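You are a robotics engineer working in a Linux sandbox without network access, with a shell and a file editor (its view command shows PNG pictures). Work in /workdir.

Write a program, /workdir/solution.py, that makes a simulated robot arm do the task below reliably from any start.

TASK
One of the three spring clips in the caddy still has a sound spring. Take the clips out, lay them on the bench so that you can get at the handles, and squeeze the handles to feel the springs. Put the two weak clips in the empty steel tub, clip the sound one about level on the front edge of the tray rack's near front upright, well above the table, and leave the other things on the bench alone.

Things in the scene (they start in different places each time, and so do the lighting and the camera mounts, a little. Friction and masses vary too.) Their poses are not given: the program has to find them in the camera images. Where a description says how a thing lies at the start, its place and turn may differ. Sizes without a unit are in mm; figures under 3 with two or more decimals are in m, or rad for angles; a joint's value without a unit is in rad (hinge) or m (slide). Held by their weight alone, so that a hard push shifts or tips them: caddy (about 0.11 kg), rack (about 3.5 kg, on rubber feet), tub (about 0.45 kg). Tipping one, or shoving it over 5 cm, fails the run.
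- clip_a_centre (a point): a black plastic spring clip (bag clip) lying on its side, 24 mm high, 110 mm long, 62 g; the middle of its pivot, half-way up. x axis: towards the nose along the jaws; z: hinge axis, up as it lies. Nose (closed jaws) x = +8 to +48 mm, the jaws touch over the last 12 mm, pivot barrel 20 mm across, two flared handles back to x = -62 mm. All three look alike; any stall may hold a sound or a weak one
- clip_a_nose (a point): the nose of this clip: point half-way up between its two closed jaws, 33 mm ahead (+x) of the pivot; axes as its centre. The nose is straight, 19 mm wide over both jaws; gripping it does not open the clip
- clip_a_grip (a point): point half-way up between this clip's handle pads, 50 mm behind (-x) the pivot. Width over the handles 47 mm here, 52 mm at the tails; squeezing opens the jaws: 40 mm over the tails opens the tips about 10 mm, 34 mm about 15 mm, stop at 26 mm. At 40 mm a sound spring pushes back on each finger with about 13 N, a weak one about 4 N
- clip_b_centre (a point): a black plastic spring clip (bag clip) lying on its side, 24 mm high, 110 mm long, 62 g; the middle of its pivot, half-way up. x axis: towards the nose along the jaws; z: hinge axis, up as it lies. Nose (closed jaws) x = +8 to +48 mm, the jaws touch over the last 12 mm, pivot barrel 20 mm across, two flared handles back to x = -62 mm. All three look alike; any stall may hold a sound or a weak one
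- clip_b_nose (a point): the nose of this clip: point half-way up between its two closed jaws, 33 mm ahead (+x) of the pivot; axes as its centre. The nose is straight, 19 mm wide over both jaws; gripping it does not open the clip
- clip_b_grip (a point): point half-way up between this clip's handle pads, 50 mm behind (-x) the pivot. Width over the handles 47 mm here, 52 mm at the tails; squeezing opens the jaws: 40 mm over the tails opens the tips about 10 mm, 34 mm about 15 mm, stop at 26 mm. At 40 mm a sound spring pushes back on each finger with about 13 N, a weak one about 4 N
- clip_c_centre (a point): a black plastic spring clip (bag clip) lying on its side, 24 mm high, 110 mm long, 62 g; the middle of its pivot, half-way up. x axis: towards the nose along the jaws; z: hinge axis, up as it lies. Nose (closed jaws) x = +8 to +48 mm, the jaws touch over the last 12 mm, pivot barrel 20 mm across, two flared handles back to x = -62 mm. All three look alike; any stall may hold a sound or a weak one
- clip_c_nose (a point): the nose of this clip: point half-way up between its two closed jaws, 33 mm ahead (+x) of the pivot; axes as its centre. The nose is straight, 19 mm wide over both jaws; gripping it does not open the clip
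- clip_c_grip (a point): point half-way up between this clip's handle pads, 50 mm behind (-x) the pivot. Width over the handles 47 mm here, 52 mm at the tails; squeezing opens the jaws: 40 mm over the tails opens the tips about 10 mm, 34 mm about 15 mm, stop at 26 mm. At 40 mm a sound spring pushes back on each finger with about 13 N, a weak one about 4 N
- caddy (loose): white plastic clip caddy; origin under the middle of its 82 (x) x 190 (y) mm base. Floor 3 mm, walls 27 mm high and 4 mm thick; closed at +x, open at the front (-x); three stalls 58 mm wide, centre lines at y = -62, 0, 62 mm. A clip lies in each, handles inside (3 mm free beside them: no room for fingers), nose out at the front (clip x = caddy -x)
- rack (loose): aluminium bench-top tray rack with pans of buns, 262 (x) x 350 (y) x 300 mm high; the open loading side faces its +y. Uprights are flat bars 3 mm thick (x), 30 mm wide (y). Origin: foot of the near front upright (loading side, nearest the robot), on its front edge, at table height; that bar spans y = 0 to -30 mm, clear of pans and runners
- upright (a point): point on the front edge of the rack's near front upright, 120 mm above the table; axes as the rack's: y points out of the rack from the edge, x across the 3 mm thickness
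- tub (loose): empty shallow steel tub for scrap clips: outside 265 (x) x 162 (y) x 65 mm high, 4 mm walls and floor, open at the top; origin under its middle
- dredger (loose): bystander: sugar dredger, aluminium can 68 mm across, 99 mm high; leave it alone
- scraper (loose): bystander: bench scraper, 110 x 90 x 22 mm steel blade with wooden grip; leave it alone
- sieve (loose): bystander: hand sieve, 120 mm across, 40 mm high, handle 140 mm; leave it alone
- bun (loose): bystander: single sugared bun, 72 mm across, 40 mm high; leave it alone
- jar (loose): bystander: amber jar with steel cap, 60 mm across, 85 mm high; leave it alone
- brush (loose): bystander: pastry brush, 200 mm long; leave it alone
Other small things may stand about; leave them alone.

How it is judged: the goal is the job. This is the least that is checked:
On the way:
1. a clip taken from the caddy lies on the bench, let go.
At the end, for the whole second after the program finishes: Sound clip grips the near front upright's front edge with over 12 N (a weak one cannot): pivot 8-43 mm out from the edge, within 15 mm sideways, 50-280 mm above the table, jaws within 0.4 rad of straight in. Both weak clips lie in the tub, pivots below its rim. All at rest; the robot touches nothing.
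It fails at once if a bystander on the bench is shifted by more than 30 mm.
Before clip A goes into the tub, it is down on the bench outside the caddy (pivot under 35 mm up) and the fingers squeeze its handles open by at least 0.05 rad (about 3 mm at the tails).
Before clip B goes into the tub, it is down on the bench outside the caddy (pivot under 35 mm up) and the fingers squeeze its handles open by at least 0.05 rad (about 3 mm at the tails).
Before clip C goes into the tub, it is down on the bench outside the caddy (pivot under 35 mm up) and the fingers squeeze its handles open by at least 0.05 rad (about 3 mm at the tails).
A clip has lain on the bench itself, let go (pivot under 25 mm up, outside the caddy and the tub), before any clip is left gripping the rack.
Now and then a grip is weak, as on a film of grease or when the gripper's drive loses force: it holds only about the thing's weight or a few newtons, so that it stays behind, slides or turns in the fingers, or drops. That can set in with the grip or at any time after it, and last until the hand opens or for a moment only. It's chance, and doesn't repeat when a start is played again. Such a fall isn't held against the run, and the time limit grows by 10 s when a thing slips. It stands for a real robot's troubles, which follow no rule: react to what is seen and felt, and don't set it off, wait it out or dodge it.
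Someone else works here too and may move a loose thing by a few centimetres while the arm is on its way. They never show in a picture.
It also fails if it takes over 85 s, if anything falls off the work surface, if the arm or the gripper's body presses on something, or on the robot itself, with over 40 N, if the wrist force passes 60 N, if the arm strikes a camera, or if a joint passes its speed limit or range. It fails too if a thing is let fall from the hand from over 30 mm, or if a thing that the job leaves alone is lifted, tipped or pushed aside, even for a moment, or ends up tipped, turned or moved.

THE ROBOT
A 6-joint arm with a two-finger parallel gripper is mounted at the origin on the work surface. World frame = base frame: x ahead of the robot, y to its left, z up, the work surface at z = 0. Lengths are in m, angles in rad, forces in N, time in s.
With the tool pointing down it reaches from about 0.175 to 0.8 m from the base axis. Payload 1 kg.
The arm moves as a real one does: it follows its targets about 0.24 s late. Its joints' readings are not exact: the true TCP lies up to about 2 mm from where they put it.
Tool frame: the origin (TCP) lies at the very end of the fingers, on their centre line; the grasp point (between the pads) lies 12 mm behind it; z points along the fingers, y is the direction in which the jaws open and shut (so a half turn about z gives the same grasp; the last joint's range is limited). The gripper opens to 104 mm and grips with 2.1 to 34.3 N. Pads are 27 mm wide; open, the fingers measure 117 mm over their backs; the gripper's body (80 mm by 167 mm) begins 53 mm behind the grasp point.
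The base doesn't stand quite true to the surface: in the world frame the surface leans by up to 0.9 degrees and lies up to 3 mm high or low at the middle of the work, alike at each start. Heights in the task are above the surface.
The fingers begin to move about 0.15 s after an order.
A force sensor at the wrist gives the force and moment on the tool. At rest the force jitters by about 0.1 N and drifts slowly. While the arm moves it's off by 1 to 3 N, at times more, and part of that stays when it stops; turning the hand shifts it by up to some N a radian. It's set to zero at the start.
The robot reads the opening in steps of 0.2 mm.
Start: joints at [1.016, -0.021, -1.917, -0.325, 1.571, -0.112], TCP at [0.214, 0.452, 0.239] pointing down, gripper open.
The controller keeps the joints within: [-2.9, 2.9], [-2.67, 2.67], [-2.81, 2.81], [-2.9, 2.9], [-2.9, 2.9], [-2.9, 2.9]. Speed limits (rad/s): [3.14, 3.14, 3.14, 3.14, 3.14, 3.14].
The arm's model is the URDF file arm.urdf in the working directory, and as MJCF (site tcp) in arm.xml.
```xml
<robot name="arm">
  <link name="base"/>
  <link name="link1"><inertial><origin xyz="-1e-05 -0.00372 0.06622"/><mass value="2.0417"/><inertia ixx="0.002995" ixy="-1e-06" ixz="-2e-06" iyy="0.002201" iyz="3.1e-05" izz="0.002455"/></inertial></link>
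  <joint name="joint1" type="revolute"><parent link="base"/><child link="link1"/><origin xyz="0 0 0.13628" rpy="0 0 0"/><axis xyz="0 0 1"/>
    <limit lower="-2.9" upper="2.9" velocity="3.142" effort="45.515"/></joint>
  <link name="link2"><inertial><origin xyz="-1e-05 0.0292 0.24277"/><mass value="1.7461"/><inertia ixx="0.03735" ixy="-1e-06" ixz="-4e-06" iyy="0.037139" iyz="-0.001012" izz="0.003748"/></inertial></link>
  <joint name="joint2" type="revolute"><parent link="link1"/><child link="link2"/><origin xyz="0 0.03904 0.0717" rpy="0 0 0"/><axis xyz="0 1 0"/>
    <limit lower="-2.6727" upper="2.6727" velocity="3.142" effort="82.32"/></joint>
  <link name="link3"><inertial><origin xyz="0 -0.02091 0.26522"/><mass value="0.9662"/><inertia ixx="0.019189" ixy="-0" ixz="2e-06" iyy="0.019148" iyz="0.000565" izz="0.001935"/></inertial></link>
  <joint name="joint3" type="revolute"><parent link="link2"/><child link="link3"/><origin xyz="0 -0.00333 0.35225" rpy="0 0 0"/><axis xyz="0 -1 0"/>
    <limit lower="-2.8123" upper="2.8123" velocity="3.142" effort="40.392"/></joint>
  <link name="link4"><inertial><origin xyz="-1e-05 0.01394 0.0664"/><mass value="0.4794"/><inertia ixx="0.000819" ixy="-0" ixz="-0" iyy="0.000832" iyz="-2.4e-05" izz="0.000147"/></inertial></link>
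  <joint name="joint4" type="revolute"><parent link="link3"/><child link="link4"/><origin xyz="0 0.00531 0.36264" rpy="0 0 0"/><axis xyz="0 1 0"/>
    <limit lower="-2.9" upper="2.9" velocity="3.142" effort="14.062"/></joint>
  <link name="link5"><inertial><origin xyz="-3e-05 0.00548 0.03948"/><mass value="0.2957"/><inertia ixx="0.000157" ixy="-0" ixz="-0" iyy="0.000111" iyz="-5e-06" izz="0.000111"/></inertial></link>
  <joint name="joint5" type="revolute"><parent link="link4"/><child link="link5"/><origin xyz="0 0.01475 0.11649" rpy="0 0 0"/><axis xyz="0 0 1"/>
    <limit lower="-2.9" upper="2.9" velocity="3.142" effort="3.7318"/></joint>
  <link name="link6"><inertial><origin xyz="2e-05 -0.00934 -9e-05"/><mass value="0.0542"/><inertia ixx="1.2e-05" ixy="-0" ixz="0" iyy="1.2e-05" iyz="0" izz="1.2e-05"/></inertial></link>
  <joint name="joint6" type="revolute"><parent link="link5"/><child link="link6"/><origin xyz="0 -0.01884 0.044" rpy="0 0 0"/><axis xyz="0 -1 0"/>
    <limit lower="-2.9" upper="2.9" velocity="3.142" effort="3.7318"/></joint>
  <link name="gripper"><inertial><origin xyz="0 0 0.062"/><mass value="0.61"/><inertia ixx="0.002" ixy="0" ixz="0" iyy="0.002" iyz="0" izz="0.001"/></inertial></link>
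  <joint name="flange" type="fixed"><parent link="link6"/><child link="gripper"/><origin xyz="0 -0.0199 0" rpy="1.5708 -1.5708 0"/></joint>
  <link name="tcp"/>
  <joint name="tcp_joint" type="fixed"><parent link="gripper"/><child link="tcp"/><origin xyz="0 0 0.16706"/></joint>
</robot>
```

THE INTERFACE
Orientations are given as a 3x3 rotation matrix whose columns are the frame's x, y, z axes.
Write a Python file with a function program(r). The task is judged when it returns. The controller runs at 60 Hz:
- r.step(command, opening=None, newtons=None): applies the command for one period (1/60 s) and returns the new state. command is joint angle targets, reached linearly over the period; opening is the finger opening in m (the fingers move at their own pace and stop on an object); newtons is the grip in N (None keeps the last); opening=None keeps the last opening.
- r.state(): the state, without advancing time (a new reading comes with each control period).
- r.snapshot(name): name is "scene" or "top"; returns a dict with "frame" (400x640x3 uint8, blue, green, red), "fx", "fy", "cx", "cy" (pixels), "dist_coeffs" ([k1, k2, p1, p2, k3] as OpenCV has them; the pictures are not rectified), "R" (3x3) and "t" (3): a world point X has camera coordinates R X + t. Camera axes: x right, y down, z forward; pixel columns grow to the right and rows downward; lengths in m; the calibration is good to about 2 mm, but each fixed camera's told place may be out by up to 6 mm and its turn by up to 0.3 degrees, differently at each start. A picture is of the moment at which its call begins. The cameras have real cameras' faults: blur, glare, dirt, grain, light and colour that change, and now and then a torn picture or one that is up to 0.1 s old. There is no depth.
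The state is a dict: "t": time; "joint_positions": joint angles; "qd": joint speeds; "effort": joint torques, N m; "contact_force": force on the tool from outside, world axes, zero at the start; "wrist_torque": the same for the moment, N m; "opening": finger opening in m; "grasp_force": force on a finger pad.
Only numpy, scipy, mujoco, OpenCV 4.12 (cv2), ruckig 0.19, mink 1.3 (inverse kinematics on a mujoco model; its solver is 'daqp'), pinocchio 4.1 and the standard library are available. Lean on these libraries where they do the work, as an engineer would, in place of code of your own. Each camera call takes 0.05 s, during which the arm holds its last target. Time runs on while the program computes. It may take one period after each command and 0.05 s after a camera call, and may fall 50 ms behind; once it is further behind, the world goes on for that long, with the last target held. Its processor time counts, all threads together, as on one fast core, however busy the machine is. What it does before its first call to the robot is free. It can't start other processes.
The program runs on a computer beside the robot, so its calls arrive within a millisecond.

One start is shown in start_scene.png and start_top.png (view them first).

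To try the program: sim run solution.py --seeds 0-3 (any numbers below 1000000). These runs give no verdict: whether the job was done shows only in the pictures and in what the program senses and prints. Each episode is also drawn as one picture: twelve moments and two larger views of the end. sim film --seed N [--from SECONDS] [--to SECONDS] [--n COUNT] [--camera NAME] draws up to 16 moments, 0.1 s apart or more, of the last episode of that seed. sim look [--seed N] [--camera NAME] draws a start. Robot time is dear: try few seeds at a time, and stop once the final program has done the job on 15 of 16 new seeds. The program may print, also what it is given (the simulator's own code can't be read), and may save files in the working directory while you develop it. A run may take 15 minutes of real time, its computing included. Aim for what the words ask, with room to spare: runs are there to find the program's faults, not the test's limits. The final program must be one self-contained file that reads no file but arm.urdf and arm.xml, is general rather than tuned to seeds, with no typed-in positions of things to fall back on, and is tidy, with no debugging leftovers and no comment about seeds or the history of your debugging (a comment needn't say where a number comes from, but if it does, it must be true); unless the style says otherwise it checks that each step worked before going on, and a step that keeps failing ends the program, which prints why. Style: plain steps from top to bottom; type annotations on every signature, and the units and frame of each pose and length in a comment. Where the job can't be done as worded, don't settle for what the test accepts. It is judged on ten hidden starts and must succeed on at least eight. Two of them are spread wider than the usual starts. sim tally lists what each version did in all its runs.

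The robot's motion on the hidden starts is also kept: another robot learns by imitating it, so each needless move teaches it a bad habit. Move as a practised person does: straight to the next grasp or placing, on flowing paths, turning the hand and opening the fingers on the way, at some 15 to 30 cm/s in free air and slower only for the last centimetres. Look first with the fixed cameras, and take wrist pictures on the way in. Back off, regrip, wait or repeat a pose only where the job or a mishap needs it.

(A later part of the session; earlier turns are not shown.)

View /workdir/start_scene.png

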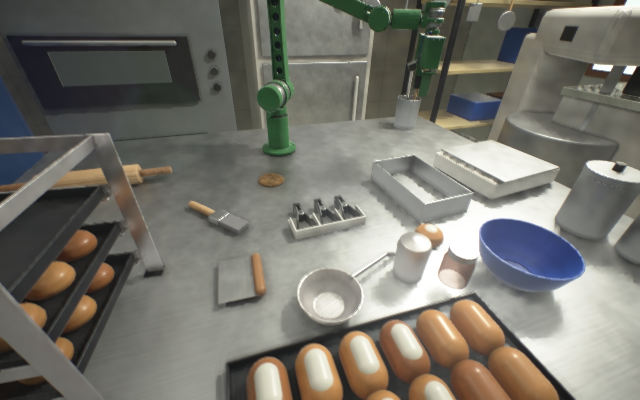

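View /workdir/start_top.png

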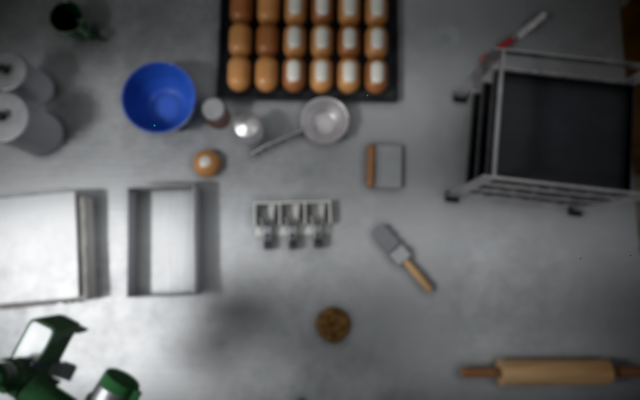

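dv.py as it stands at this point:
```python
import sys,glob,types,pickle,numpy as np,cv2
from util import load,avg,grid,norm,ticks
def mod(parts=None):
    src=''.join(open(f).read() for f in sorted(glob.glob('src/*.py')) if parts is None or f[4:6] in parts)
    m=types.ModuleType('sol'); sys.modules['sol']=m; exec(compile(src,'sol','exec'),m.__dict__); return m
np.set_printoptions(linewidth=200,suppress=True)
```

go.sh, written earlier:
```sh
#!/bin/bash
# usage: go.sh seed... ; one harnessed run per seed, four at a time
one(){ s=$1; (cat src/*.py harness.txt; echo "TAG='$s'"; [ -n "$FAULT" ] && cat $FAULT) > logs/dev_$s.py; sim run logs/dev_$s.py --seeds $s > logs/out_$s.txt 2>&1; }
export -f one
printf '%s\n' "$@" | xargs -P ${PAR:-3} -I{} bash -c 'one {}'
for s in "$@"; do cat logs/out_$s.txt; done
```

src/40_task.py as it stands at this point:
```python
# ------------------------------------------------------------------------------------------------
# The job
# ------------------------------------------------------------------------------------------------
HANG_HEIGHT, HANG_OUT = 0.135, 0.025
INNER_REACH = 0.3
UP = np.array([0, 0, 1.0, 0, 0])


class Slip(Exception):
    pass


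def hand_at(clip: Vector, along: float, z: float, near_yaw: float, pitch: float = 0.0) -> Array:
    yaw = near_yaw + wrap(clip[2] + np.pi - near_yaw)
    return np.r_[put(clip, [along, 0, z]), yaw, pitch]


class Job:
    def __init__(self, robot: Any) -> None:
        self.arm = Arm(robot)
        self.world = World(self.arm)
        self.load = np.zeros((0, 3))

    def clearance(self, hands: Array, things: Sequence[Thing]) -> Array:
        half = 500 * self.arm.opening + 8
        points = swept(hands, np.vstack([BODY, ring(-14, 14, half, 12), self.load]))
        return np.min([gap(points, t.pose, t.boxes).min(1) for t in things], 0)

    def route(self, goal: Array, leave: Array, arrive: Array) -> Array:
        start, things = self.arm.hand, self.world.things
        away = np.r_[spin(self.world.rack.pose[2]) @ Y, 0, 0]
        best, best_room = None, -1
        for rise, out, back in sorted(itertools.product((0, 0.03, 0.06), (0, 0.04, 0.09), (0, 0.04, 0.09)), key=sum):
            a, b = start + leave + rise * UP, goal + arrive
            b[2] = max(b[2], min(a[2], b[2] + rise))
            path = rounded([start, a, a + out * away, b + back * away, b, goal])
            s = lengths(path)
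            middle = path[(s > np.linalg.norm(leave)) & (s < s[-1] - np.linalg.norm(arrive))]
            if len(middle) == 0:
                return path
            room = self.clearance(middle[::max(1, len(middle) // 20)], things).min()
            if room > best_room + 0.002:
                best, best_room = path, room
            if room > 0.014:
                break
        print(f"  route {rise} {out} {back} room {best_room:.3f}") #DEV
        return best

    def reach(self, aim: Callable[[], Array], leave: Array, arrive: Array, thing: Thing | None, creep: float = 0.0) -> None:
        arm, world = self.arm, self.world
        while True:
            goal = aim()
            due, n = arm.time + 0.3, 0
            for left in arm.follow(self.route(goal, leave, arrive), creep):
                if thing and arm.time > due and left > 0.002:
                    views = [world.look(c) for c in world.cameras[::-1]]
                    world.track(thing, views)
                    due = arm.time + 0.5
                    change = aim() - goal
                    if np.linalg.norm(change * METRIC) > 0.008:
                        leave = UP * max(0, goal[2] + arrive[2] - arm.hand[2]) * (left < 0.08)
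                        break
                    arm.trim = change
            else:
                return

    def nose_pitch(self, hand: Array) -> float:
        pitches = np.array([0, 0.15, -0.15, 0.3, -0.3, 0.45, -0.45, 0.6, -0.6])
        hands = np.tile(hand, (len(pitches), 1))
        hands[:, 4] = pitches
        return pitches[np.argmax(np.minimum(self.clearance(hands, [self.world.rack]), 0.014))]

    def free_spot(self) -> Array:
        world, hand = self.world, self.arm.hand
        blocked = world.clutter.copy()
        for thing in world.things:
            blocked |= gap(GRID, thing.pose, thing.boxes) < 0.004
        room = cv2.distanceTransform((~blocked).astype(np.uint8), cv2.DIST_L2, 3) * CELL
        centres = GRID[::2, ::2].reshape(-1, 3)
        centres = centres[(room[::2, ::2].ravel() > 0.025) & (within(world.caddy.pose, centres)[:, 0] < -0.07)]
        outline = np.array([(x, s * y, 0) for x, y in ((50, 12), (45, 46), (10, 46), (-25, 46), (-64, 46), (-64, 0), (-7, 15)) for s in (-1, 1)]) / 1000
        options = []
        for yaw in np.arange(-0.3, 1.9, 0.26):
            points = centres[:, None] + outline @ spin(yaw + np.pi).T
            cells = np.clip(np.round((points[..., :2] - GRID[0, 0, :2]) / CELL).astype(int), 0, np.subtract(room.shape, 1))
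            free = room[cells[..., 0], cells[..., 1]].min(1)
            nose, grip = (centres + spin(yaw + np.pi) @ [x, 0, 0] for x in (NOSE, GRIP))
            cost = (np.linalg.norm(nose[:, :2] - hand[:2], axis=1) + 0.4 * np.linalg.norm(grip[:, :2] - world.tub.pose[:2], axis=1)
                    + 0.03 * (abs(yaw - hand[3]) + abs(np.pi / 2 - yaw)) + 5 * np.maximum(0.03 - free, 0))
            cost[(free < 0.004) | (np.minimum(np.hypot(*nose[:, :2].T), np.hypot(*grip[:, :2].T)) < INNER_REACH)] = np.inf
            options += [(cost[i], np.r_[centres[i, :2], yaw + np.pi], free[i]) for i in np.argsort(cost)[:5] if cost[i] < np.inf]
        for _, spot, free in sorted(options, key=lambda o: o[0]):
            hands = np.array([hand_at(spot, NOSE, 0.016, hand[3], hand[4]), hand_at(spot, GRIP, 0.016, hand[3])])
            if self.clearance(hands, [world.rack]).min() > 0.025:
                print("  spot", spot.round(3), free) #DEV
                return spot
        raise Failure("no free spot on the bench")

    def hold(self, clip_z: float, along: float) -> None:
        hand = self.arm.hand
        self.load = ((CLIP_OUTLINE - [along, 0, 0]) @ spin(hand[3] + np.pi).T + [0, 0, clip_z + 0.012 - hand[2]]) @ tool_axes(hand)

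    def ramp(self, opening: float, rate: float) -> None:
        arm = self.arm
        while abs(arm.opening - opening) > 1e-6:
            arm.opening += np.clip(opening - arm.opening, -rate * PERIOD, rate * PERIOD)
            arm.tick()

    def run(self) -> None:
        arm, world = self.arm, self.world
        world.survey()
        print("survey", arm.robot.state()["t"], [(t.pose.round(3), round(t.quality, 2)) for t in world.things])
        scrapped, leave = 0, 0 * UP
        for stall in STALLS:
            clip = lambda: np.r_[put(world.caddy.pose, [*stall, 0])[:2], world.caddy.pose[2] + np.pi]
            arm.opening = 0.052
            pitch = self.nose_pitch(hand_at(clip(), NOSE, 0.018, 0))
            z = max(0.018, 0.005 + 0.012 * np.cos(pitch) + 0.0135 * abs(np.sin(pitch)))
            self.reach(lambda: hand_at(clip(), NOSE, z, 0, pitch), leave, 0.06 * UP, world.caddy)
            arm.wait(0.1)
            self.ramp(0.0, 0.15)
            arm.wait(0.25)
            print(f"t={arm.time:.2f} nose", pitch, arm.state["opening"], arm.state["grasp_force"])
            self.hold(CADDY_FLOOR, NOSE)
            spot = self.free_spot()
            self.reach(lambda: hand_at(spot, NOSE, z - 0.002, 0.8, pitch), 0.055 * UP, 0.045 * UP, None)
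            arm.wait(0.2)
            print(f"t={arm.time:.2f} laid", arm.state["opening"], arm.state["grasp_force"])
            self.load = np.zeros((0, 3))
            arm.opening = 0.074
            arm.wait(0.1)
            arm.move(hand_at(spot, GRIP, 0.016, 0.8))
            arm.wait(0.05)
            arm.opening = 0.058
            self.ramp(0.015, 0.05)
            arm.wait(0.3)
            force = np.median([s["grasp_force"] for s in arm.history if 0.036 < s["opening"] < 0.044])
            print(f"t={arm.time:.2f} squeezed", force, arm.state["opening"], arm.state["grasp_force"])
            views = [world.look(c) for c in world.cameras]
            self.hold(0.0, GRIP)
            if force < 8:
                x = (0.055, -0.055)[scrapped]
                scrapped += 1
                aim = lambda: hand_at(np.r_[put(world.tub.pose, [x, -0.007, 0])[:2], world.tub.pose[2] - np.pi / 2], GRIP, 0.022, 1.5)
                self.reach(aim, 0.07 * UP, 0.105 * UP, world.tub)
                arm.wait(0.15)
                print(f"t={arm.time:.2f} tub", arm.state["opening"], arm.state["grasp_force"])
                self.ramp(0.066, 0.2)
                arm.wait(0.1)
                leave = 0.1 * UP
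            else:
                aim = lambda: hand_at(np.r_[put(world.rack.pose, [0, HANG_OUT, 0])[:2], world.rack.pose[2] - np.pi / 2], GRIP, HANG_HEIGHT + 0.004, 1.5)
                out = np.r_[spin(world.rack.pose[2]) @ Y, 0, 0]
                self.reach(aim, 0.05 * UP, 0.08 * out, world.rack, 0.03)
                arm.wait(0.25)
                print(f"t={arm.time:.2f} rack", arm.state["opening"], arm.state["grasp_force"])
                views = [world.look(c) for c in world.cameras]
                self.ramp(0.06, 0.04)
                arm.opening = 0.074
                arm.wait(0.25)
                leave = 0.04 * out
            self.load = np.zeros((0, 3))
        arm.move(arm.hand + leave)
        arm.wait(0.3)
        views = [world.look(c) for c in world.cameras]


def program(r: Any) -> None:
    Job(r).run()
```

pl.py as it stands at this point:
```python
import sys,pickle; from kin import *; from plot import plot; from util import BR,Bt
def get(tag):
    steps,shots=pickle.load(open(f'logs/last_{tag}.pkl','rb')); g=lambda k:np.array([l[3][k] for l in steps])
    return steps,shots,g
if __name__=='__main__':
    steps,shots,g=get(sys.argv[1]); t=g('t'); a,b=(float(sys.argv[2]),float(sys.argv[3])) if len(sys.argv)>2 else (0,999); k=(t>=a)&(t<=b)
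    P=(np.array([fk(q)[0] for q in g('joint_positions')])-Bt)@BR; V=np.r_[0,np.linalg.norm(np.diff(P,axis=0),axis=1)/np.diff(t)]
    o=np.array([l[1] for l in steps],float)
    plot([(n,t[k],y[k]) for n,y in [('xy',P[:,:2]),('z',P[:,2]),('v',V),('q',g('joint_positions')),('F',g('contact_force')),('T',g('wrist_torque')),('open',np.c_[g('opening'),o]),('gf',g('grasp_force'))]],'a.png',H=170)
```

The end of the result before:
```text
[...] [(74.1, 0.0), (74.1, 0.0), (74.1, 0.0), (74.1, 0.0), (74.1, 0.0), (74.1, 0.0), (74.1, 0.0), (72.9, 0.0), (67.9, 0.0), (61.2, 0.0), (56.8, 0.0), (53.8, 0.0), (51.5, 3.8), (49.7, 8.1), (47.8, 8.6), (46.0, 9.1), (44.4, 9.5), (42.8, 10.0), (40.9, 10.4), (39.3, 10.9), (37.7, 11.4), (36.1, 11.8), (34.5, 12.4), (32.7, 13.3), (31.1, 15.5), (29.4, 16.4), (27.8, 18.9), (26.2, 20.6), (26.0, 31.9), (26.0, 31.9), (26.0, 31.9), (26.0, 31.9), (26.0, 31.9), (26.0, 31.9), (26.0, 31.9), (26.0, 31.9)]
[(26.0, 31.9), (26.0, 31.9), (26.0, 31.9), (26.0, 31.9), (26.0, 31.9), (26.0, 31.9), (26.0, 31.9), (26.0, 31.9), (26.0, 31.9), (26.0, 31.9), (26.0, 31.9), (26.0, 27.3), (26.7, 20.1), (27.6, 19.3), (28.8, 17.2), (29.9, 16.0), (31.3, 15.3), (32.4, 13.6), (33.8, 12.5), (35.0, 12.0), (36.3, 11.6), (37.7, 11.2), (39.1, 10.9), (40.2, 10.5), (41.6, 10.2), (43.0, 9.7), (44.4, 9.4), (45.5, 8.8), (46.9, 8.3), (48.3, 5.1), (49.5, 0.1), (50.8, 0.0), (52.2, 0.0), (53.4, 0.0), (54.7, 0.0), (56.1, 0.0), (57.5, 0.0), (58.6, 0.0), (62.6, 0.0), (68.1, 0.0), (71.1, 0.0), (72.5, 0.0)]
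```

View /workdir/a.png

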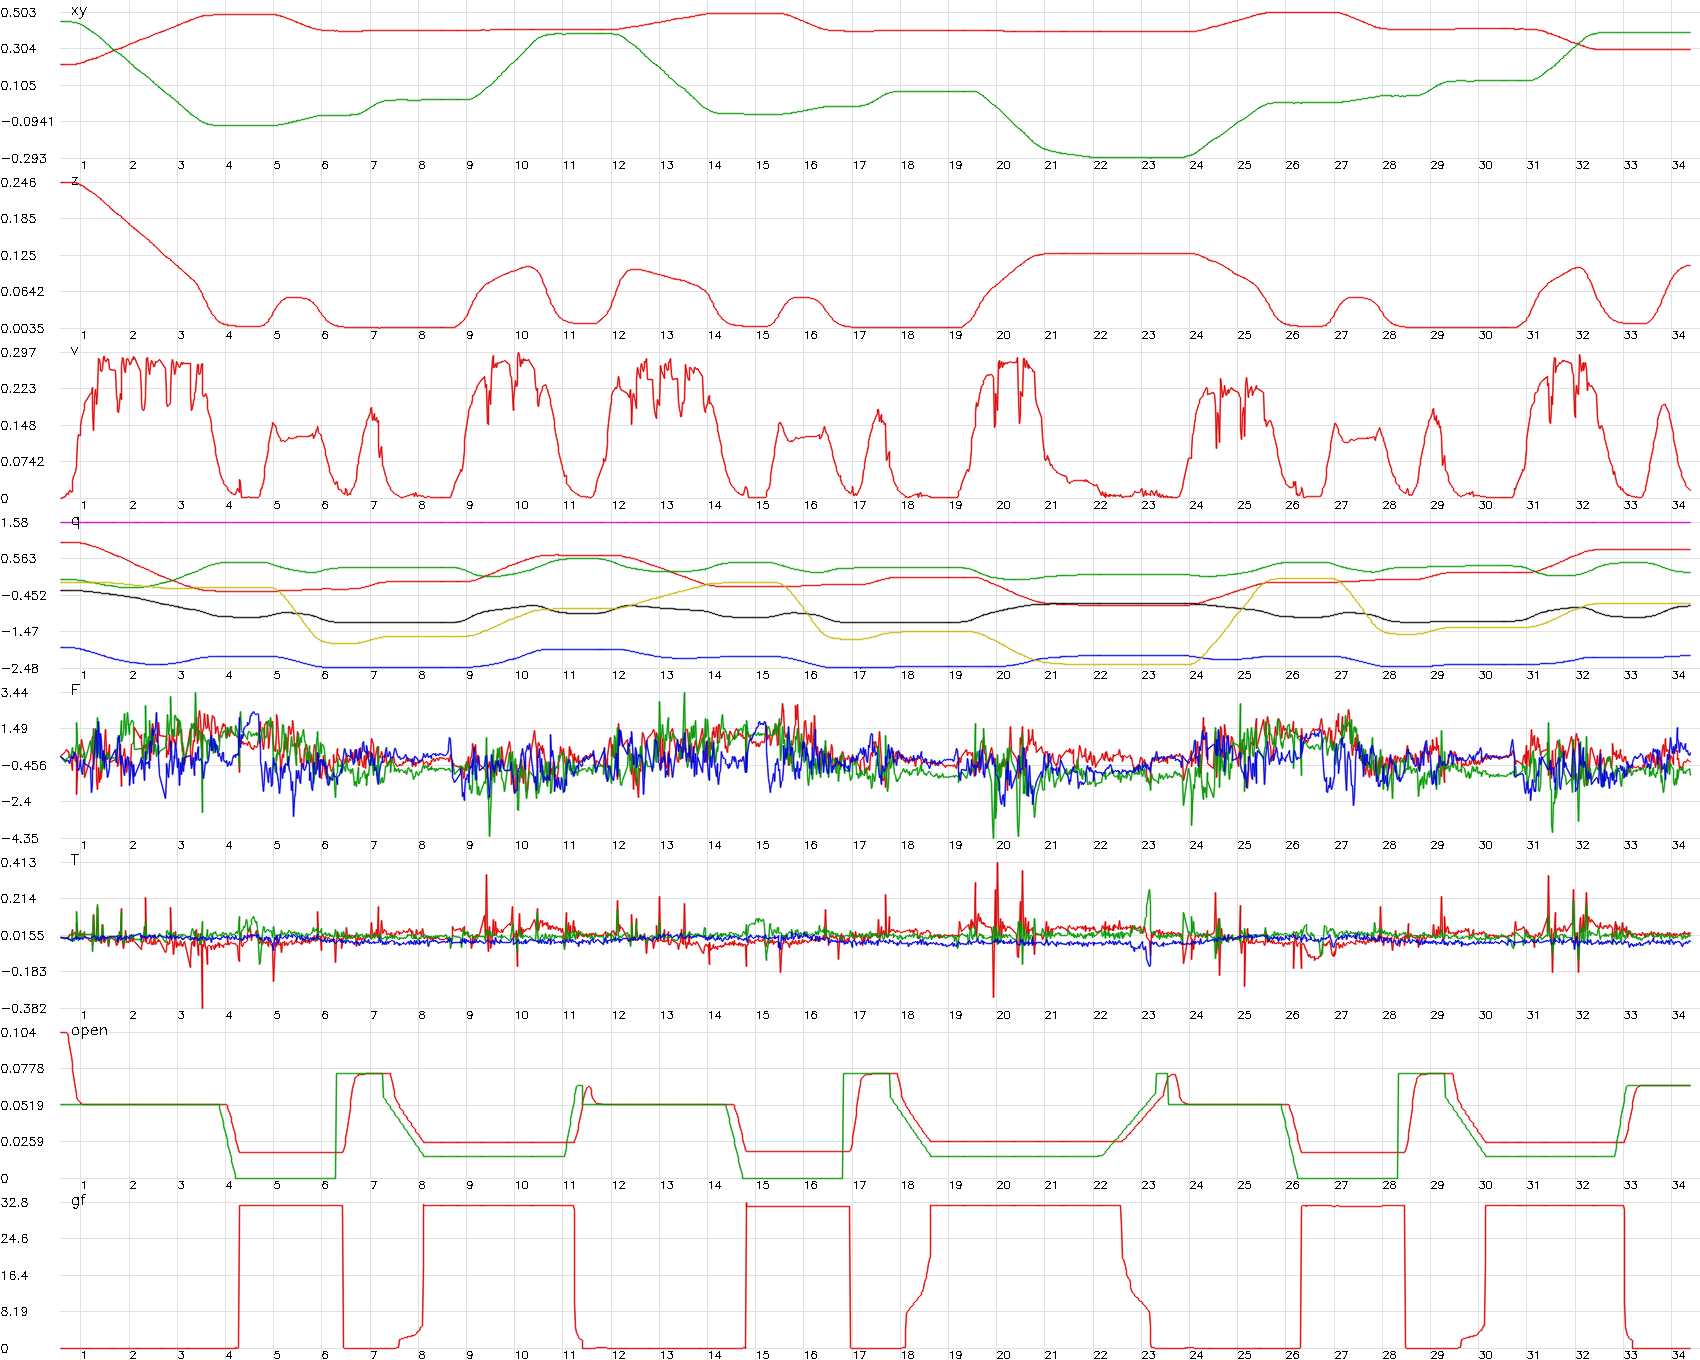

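```bash
cd /workdir; python - <<'E'
s=open('src/40_task.py').read()
s=s.replace("            arm.opening = 0.052\n","")
s=s.replace("                if thing and arm.time > due","                if thing is world.caddy and left < 0.2:\n                    arm.opening = 0.052\n                if thing and arm.time > due")
s=s.replace("force < 8","force < 7")
open('src/40_task.py','w').write(s)
E
./go.sh 3 4 14 21 0 8 | grep -v 'track [a-z]* \[ *-\?[01]\.[0-9 ] *-\?[01]\.[0-9 ] '
```

```text
seed 3: ran (34.76 s, 0.42 s of it while the program computed)
  peaks (forces smoothed over 0.04 s; joint_speed as a share of its limit): {'wrist_N': 3.5, 'joint_speed': 0.66}; upsets: ['rack was moved 25 mm at 2.8 s']
  printed:
    survey 0.675 [(array([ 0.494, -0.047,  0.044]), np.float64(0.84)), (array([0.442, 0.359, 0.068]), np.float64(0.63)), (array([ 0.45 , -0.184, -0.07 ]), np.float64(0.61))]
      route 0 0 0 room 0.021
    t=4.53 nose 0.45 0.018170000000000002 31.9217312335968
      spot [0.328 0.046 4.662] 0.034380004
      route 0 0 0 room 0.016
    t=6.41 laid 0.018170000000000002 31.917718648910522
    t=8.69 squeezed 2.5761946611237363 0.0253 31.937673394536645
      route 0 0 0 room 0.027
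    t=11.26 tub 0.0253 31.9370520344345
      route 0 0 0 room 0.029
    t=15.24 nose 0.0 0.01863 32.0013964176178
      spot [0.344 0.078 4.402] 0.030054402
      route 0 0 0 room 0.022
    t=16.98 laid 0.0184 31.99655592441559
    t=19.12 squeezed 10.787412003639929 0.02599 31.905911611751776
      route 0 0 0 room 0.047
      t=19.44 track rack [-12.8  21.2   1. ] q 0.56/0.61
      route 0 0 0 room 0.031
    t=21.88 rack 0.02599 31.905534462300693
      route 0 0 0 room 0.037
    t=25.71 nose 0.0 0.0184 31.997026205062866
      spot [0.344 0.086 4.402] 0.030560002
      route 0 0 0 room 0.022
    t=27.36 laid 0.0184 31.990807056427002
    t=29.51 squeezed 2.5824574397483957 0.0253 31.923672665529352
      route 0 0 0 room 0.024
    t=31.79 tub 0.0253 31.92385482401221
seed 3 drawn, picture: /workdir/pics/film_30_3.png
1 run
seed 4: ran (34.98 s, 0.3 s of it while the program computed)
  peaks (forces smoothed over 0.04 s; joint_speed as a share of its limit): {'wrist_N': 3.43, 'joint_speed': 0.55}
  printed:
    survey 0.5333 [(array([0.522, 0.142, 0.581]), np.float64(0.84)), (array([0.54 , 0.36 , 0.117]), np.float64(0.61)), (array([ 0.624, -0.274, -0.095]), np.float64(0.58))]
      route 0 0 0 room 0.036
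      t=2.62 track caddy [0. 0. 1.] q 0.80/0.84
    t=3.90 nose 0.0 0.0184 32.001203298568726
      spot [0.368 0.03  4.662] 0.030054402
      route 0 0 0 room 0.021
    t=5.57 laid 0.0184 31.996504068374634
    t=7.72 squeezed 2.5866005733473685 0.02576 31.89647005781694
      route 0 0 0 room 0.027
      t=8.55 track tub [ 0.  0. -0.] q 0.61/0.61
    t=10.48 tub 0.02576 31.899996142658438
      route 0 0 0 room 0.020
    t=13.97 nose 0.0 0.01863 31.828413605690002
      spot [0.336 0.134 4.922] 0.030054402
      route 0 0 0 room 0.022
    t=15.67 laid 0.01863 31.819370985031128
    t=17.82 squeezed 10.791778837301536 0.02599 31.947696805000305
      route 0 0 0 room 0.040
      t=18.13 track rack [-0.  0. -0.] q 0.58/0.58
    t=21.47 rack 0.02599 31.950575709342957
      route 0 0 0 room 0.036
    t=26.02 nose 0.0 0.0184 31.953147053718567
      spot [0.328 0.166 4.922] 0.030560002
      route 0 0 0 room 0.019
    t=27.67 laid 0.0184 31.946995854377747
    t=29.82 squeezed 2.568663573183585 0.02576 31.948557285368224
      route 0 0 0 room 0.022
    t=32.02 tub 0.02576 31.949956078979085
seed 4 drawn, picture: /workdir/pics/film_31_4.png
1 run
seed 14: ran (34.43 s, 0.29 s of it while the program computed)
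  peaks (forces smoothed over 0.04 s; joint_speed as a share of its limit): {'wrist_N': 2.92, 'joint_speed': 0.66}
  printed:
    survey 0.5333 [(array([ 0.629, -0.033, -0.366]), np.float64(0.73)), (array([ 0.396,  0.218, -0.191]), np.float64(0.63)), (array([ 0.476, -0.249,  0.072]), np.float64(0.62))]
      route 0 0 0 room 0.036
    t=4.45 nose 0.0 0.01863 31.887393593788147
      spot [ 0.448 -0.05   4.662] 0.030054402
      route 0 0 0 room 0.022
    t=6.38 laid 0.01863 31.884562969207764
    t=8.53 squeezed 10.778580919201062 0.02622 31.9032648295331
      route 0 0 0 room 0.061
    t=11.02 rack 0.02622 31.903672085497305
      route 0 0 0 room 0.033
      t=12.82 track caddy [ 0.6  2.5 14.3] q 0.67/0.73
    t=15.25 nose 0.0 0.0184 31.824499368667603
      spot [ 0.44  -0.034  4.662] 0.030560002
      route 0 0 0 room 0.022
    t=17.23 laid 0.0184 31.819987893104553
    t=19.38 squeezed 2.5912896117597484 0.02576 31.9035484299377
      route 0 0 0 room 0.021
    t=21.52 tub 0.02576 31.905530759775047
      route 0 0 0 room 0.017
      t=22.20 track caddy [ 0.3  2.5 18.7] q 0.59/0.73
    t=24.87 nose 0.0 0.018170000000000002 31.969909071922302
      spot [ 0.44  -0.034  4.662] 0.030560002
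      route 0 0 0 room 0.022
    t=26.95 laid 0.018170000000000002 31.966477632522583
    t=29.10 squeezed 2.5814959023591655 0.02576 31.916565817358276
      route 0 0 0 room 0.021
    t=31.40 tub 0.02576 31.91795146426216
seed 14 drawn, picture: /workdir/pics/film_29_14.png
1 run
seed 21: ran (34.22 s, 0.22 s of it while the program computed)
  peaks (forces smoothed over 0.04 s; joint_speed as a share of its limit): {'wrist_N': 3.8, 'joint_speed': 0.64}
  printed:
    survey 0.5167 [(array([0.507, 0.152, 0.203]), np.float64(0.66)), (array([0.365, 0.382, 0.183]), np.float64(0.55)), (array([ 0.444, -0.368,  0.101]), np.float64(0.54))]
      route 0 0 0 room 0.047
    t=3.77 nose 0.0 0.0184 31.817904710769653
      spot [0.344 0.134 4.922] 0.030054402
      route 0 0 0 room 0.021
    t=5.57 laid 0.0184 31.810213923454285
    t=7.72 squeezed 2.5890354075636424 0.025070000000000002 31.926088471029743
      route 0 0 0 room 0.022
    t=9.98 tub 0.025070000000000002 31.927790354274087
      route 0 0 0 room 0.021
    t=13.43 nose 0.0 0.0184 31.67085886001587
      spot [0.344 0.134 4.922] 0.030054402
      route 0 0 0 room 0.021
    t=15.22 laid 0.0184 31.65826141834259
    t=17.37 squeezed 2.5857633523992263 0.02484 31.95422351360321
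      route 0 0 0 room 0.022
    t=19.48 tub 0.02484 31.95722222328186
      route 0 0 0 room 0.014
    t=22.78 nose 0.0 0.01863 31.902751922607422
      spot [0.336 0.142 4.922] 0.030560002
      route 0 0 0 room 0.021
    t=24.62 laid 0.01863 31.899197101593018
    t=26.77 squeezed 10.7919260833296 0.02553 31.95720076560974
      route 0 0 0 room 0.069
    t=30.38 rack 0.02553 31.956118941307068
seed 21 drawn, picture: /workdir/pics/film_32_21.png
1 run
seed 0: ran (34.63 s, 0.26 s of it while the program computed)
  peaks (forces smoothed over 0.04 s; joint_speed as a share of its limit): {'wrist_N': 3.38, 'joint_speed': 0.67}
  printed:
    survey 0.5583 [(array([ 0.508,  0.034, -0.092]), np.float64(0.78)), (array([0.479, 0.259, 0.145]), np.float64(0.52)), (array([ 0.426, -0.273, -0.003]), np.float64(0.7))]
      route 0 0 0 room 0.039
    t=4.14 nose 0.0 0.0184 31.8976092338562
      spot [0.36  0.006 4.662] 0.018594401
      route 0 0 0 room 0.019
    t=5.92 laid 0.0184 31.894025802612305
    t=8.07 squeezed 2.5795663291501114 0.0253 31.924684086099795
      route 0 0 0 room 0.021
    t=10.47 tub 0.0253 31.92493474651542
      route 0 0 0 room 0.016
    t=13.94 nose 0.0 0.01863 31.99979603290558
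      spot [0.376 0.054 4.662] 0.0076400004
      route 0 0 0 room 0.017
    t=15.71 laid 0.01863 31.994453072547913
    t=17.86 squeezed 10.785100579196296 0.02576 31.94351077079773
      route 0 0 0 room 0.035
      t=18.18 track rack [0. 0. 0.] q 0.68/0.70
    t=20.77 rack 0.02576 31.94510579109192
      route 0 0 0 room 0.038
    t=25.14 nose 0.0 0.0184 31.859706044197083
      spot [0.28  0.126 4.922] 0.026740002
      route 0.06 0 0 room 0.032
    t=27.54 laid 0.0184 31.855838298797607
    t=29.69 squeezed 2.5729114309888246 0.0253 31.910823833813424
      route 0 0 0 room 0.019
    t=31.66 tub 0.0253 31.908821793739435
seed 0 drawn, picture: /workdir/pics/film_33_0.png
1 run
seed 8: ran (33.86 s, 0.33 s of it while the program computed)
  peaks (forces smoothed over 0.04 s; joint_speed as a share of its limit): {'wrist_N': 3.14, 'joint_speed': 0.7}; upsets: ['rack was moved 16 mm at 3.4 s']
  printed:
    survey 0.575 [(array([ 0.532, -0.043, -0.293]), np.float64(0.83)), (array([ 0.402,  0.221, -0.197]), np.float64(0.62)), (array([ 0.462, -0.242,  0.096]), np.float64(0.61))]
      route 0 0 0 room 0.035
      t=0.59 track caddy [ 0.  0. -0.] q 0.83/0.83
      t=2.14 track caddy [ 0. -0. -0.] q 0.83/0.83
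      t=2.66 track caddy [0. 0. 0.] q 0.83/0.83
    t=4.38 nose 0.0 0.0184 32.00155556201935
      spot [ 0.376 -0.026  4.662] 0.016937202
      route 0 0 0 room 0.021
    t=6.24 laid 0.0184 31.99666142463684
    t=8.39 squeezed 2.5768631367827766 0.0253 31.927394874357713
      route 0 0 0 room 0.022
    t=10.71 tub 0.0253 31.92827381268245
      route 0 0 0 room 0.018
    t=14.12 nose 0.0 0.01863 31.999411582946777
      spot [ 0.376 -0.026  4.662] 0.016937202
      route 0 0 0 room 0.021
    t=16.02 laid 0.01863 31.995511651039124
    t=18.18 squeezed 10.78237255478598 0.02576 31.944022396184245
      route 0 0 0 room 0.042
      t=18.49 track rack [ 8.9 13.1 -0.2] q 0.62/0.61
      route 0 0 0 room 0.024
    t=20.73 rack 0.02576 31.94459054317873
      route 0 0 0 room 0.039
    t=24.89 nose 0.0 0.0184 31.996793746948242
      spot [0.408 0.022 4.402] 0.0076400004
      route 0 0 0 room 0.018
    t=26.68 laid 0.0184 31.994134783744812
    t=28.82 squeezed 2.582412375122658 0.025070000000000002 31.93492468138345
      route 0 0 0 room 0.015
    t=30.89 tub 0.025070000000000002 31.935838610912413
seed 8 drawn, picture: /workdir/pics/film_34_8.png
1 run
```

View /workdir/pics/film_30_3.png

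```bash
cd /workdir; cat > replay.py <<'E'
from dv import *
class Fake:
    def __init__(s,steps,shots): s.shots=shots; s.i=0; s.st=shots[0][1]
    def state(s): return s.st
    def snapshot(s,n):
        name,st,d=s.shots[s.i]; assert name==n; s.i+=1; return d
def world(S,tag):
    steps,shots=pickle.load(open(f'logs/last_{tag}.pkl','rb')); arm=S.Arm(Fake(steps,shots)); w=S.World(arm); w.survey(); return steps,shots,arm,w
def view(S,w,shot): return S.View(w.cameras[shot[0]=='scene'],shot[2]['frame'])
def plane(v,o,a,b,us,vs):
    U,W=np.meshgrid(us,vs); Q=o+(U[...,None]*a+W[...,None]*b)/1000
    return cv2.remap(v.frame,v.camera.project(Q).astype(np.float32),None,cv2.INTER_CUBIC)
E
cat > t7.py <<'E'
from replay import *
S=mod(); ims=[]; ims2=[]
for tag in (10,3,4,14,21,0,8):
    steps,shots,arm,w=world(S,tag); V=[view(S,w,s) for s in shots[-2:]]; w.track(w.rack,V); R=S.spin(w.rack.pose[2]); o=S.put(w.rack.pose,[0,0,.135])
    us=np.arange(-50,110,.4); vs=np.arange(50,-50,-.4)
    ims+=[ticks(norm(plane(V[1],o,R[:,1],R[:,2],us,vs)),us,vs),ticks(norm(plane(V[0],o+[0,0,.012],R[:,1],-R[:,0],us,vs)),us,vs)]
    rest=[s for s in shots[6:] if abs(s[1]['qd']).max()<.03 and s[1]['opening']<.03]
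    print(tag,[(s[0],round(s[1]['t'],2)) for s in rest])
    for s in rest[:2]:
        arm.state=s[1]; p,A=arm.tool(); v=view(S,w,s); u=v.camera.project(p+[0,0,.09]); M=np.array([[3,0,200-3*u[0]],[0,3,200-3*u[1]]]); im=norm(cv2.warpAffine(v.frame,M,(400,400),flags=cv2.INTER_CUBIC))
        for x in (-.0225,.0225):
            for y in (-.083,.083):
                for z in (-.076,-.159):
                    cv2.circle(im,tuple((M@[*v.camera.project(p+A@[x,y,z]),1]).round().astype(int)),2,(0,0,255),-1)
        ims2.append(im)
cv2.imwrite('a.png',grid(ims,4)); cv2.imwrite('b.png',grid(ims2,4))
E
python t7.py
```

View /workdir/a.png

View /workdir/b.png

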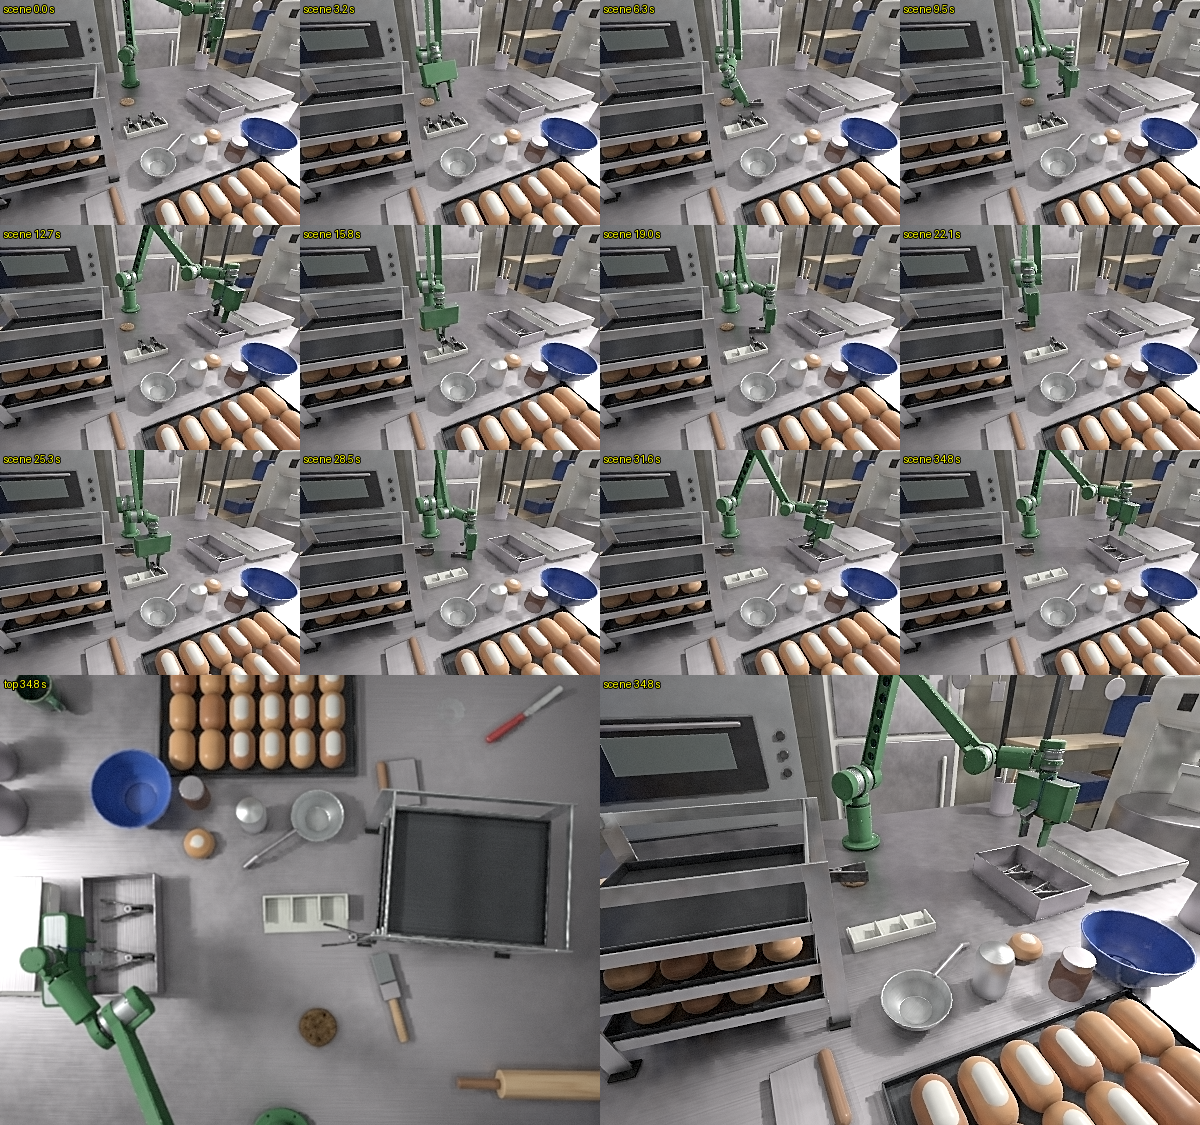

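```text
  t=0.00 track rack [ 0.   0.1 -0.4] q 0.63/0.66
10 [('top', 8.43), ('scene', 8.48), ('top', 18.95), ('scene', 19.0), ('top', 30.47), ('scene', 30.52)]
  t=0.00 track rack [-12.7  21.3   0.5] q 0.54/0.61
3 [('top', 8.69), ('scene', 8.74), ('top', 19.12), ('scene', 19.18), ('top', 21.88), ('scene', 21.93), ('top', 29.51), ('scene', 29.56)]
  t=0.00 track rack [-0.   0.  -0.1] q 0.58/0.58
4 [('top', 7.72), ('scene', 7.77), ('top', 17.82), ('scene', 17.87), ('top', 21.47), ('scene', 21.52), ('top', 29.82), ('scene', 29.87)]
  t=0.00 track rack [ 0.  -0.2  0.2] q 0.60/0.62
14 [('top', 8.53), ('scene', 8.58), ('top', 11.02), ('scene', 11.07), ('top', 19.38), ('scene', 19.43), ('top', 29.1), ('scene', 29.15)]
  t=0.00 track rack [-0.1 -0.2  0.9] q 0.54/0.54
21 [('top', 7.72), ('scene', 7.77), ('top', 17.37), ('scene', 17.42), ('top', 26.77), ('scene', 26.82), ('scene', 30.43)]
  t=0.00 track rack [-0.  -0.   0.5] q 0.68/0.70
0 [('top', 8.07), ('scene', 8.12), ('top', 17.86), ('scene', 17.91), ('top', 20.77), ('scene', 20.82), ('top', 29.69), ('scene', 29.74)]
  t=0.00 track rack [ 8.9 13.1 -0. ] q 0.61/0.61
8 [('top', 8.39), ('scene', 8.44), ('top', 18.18), ('scene', 18.23), ('top', 20.73), ('scene', 20.77), ('top', 28.82), ('scene', 28.88)]
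```

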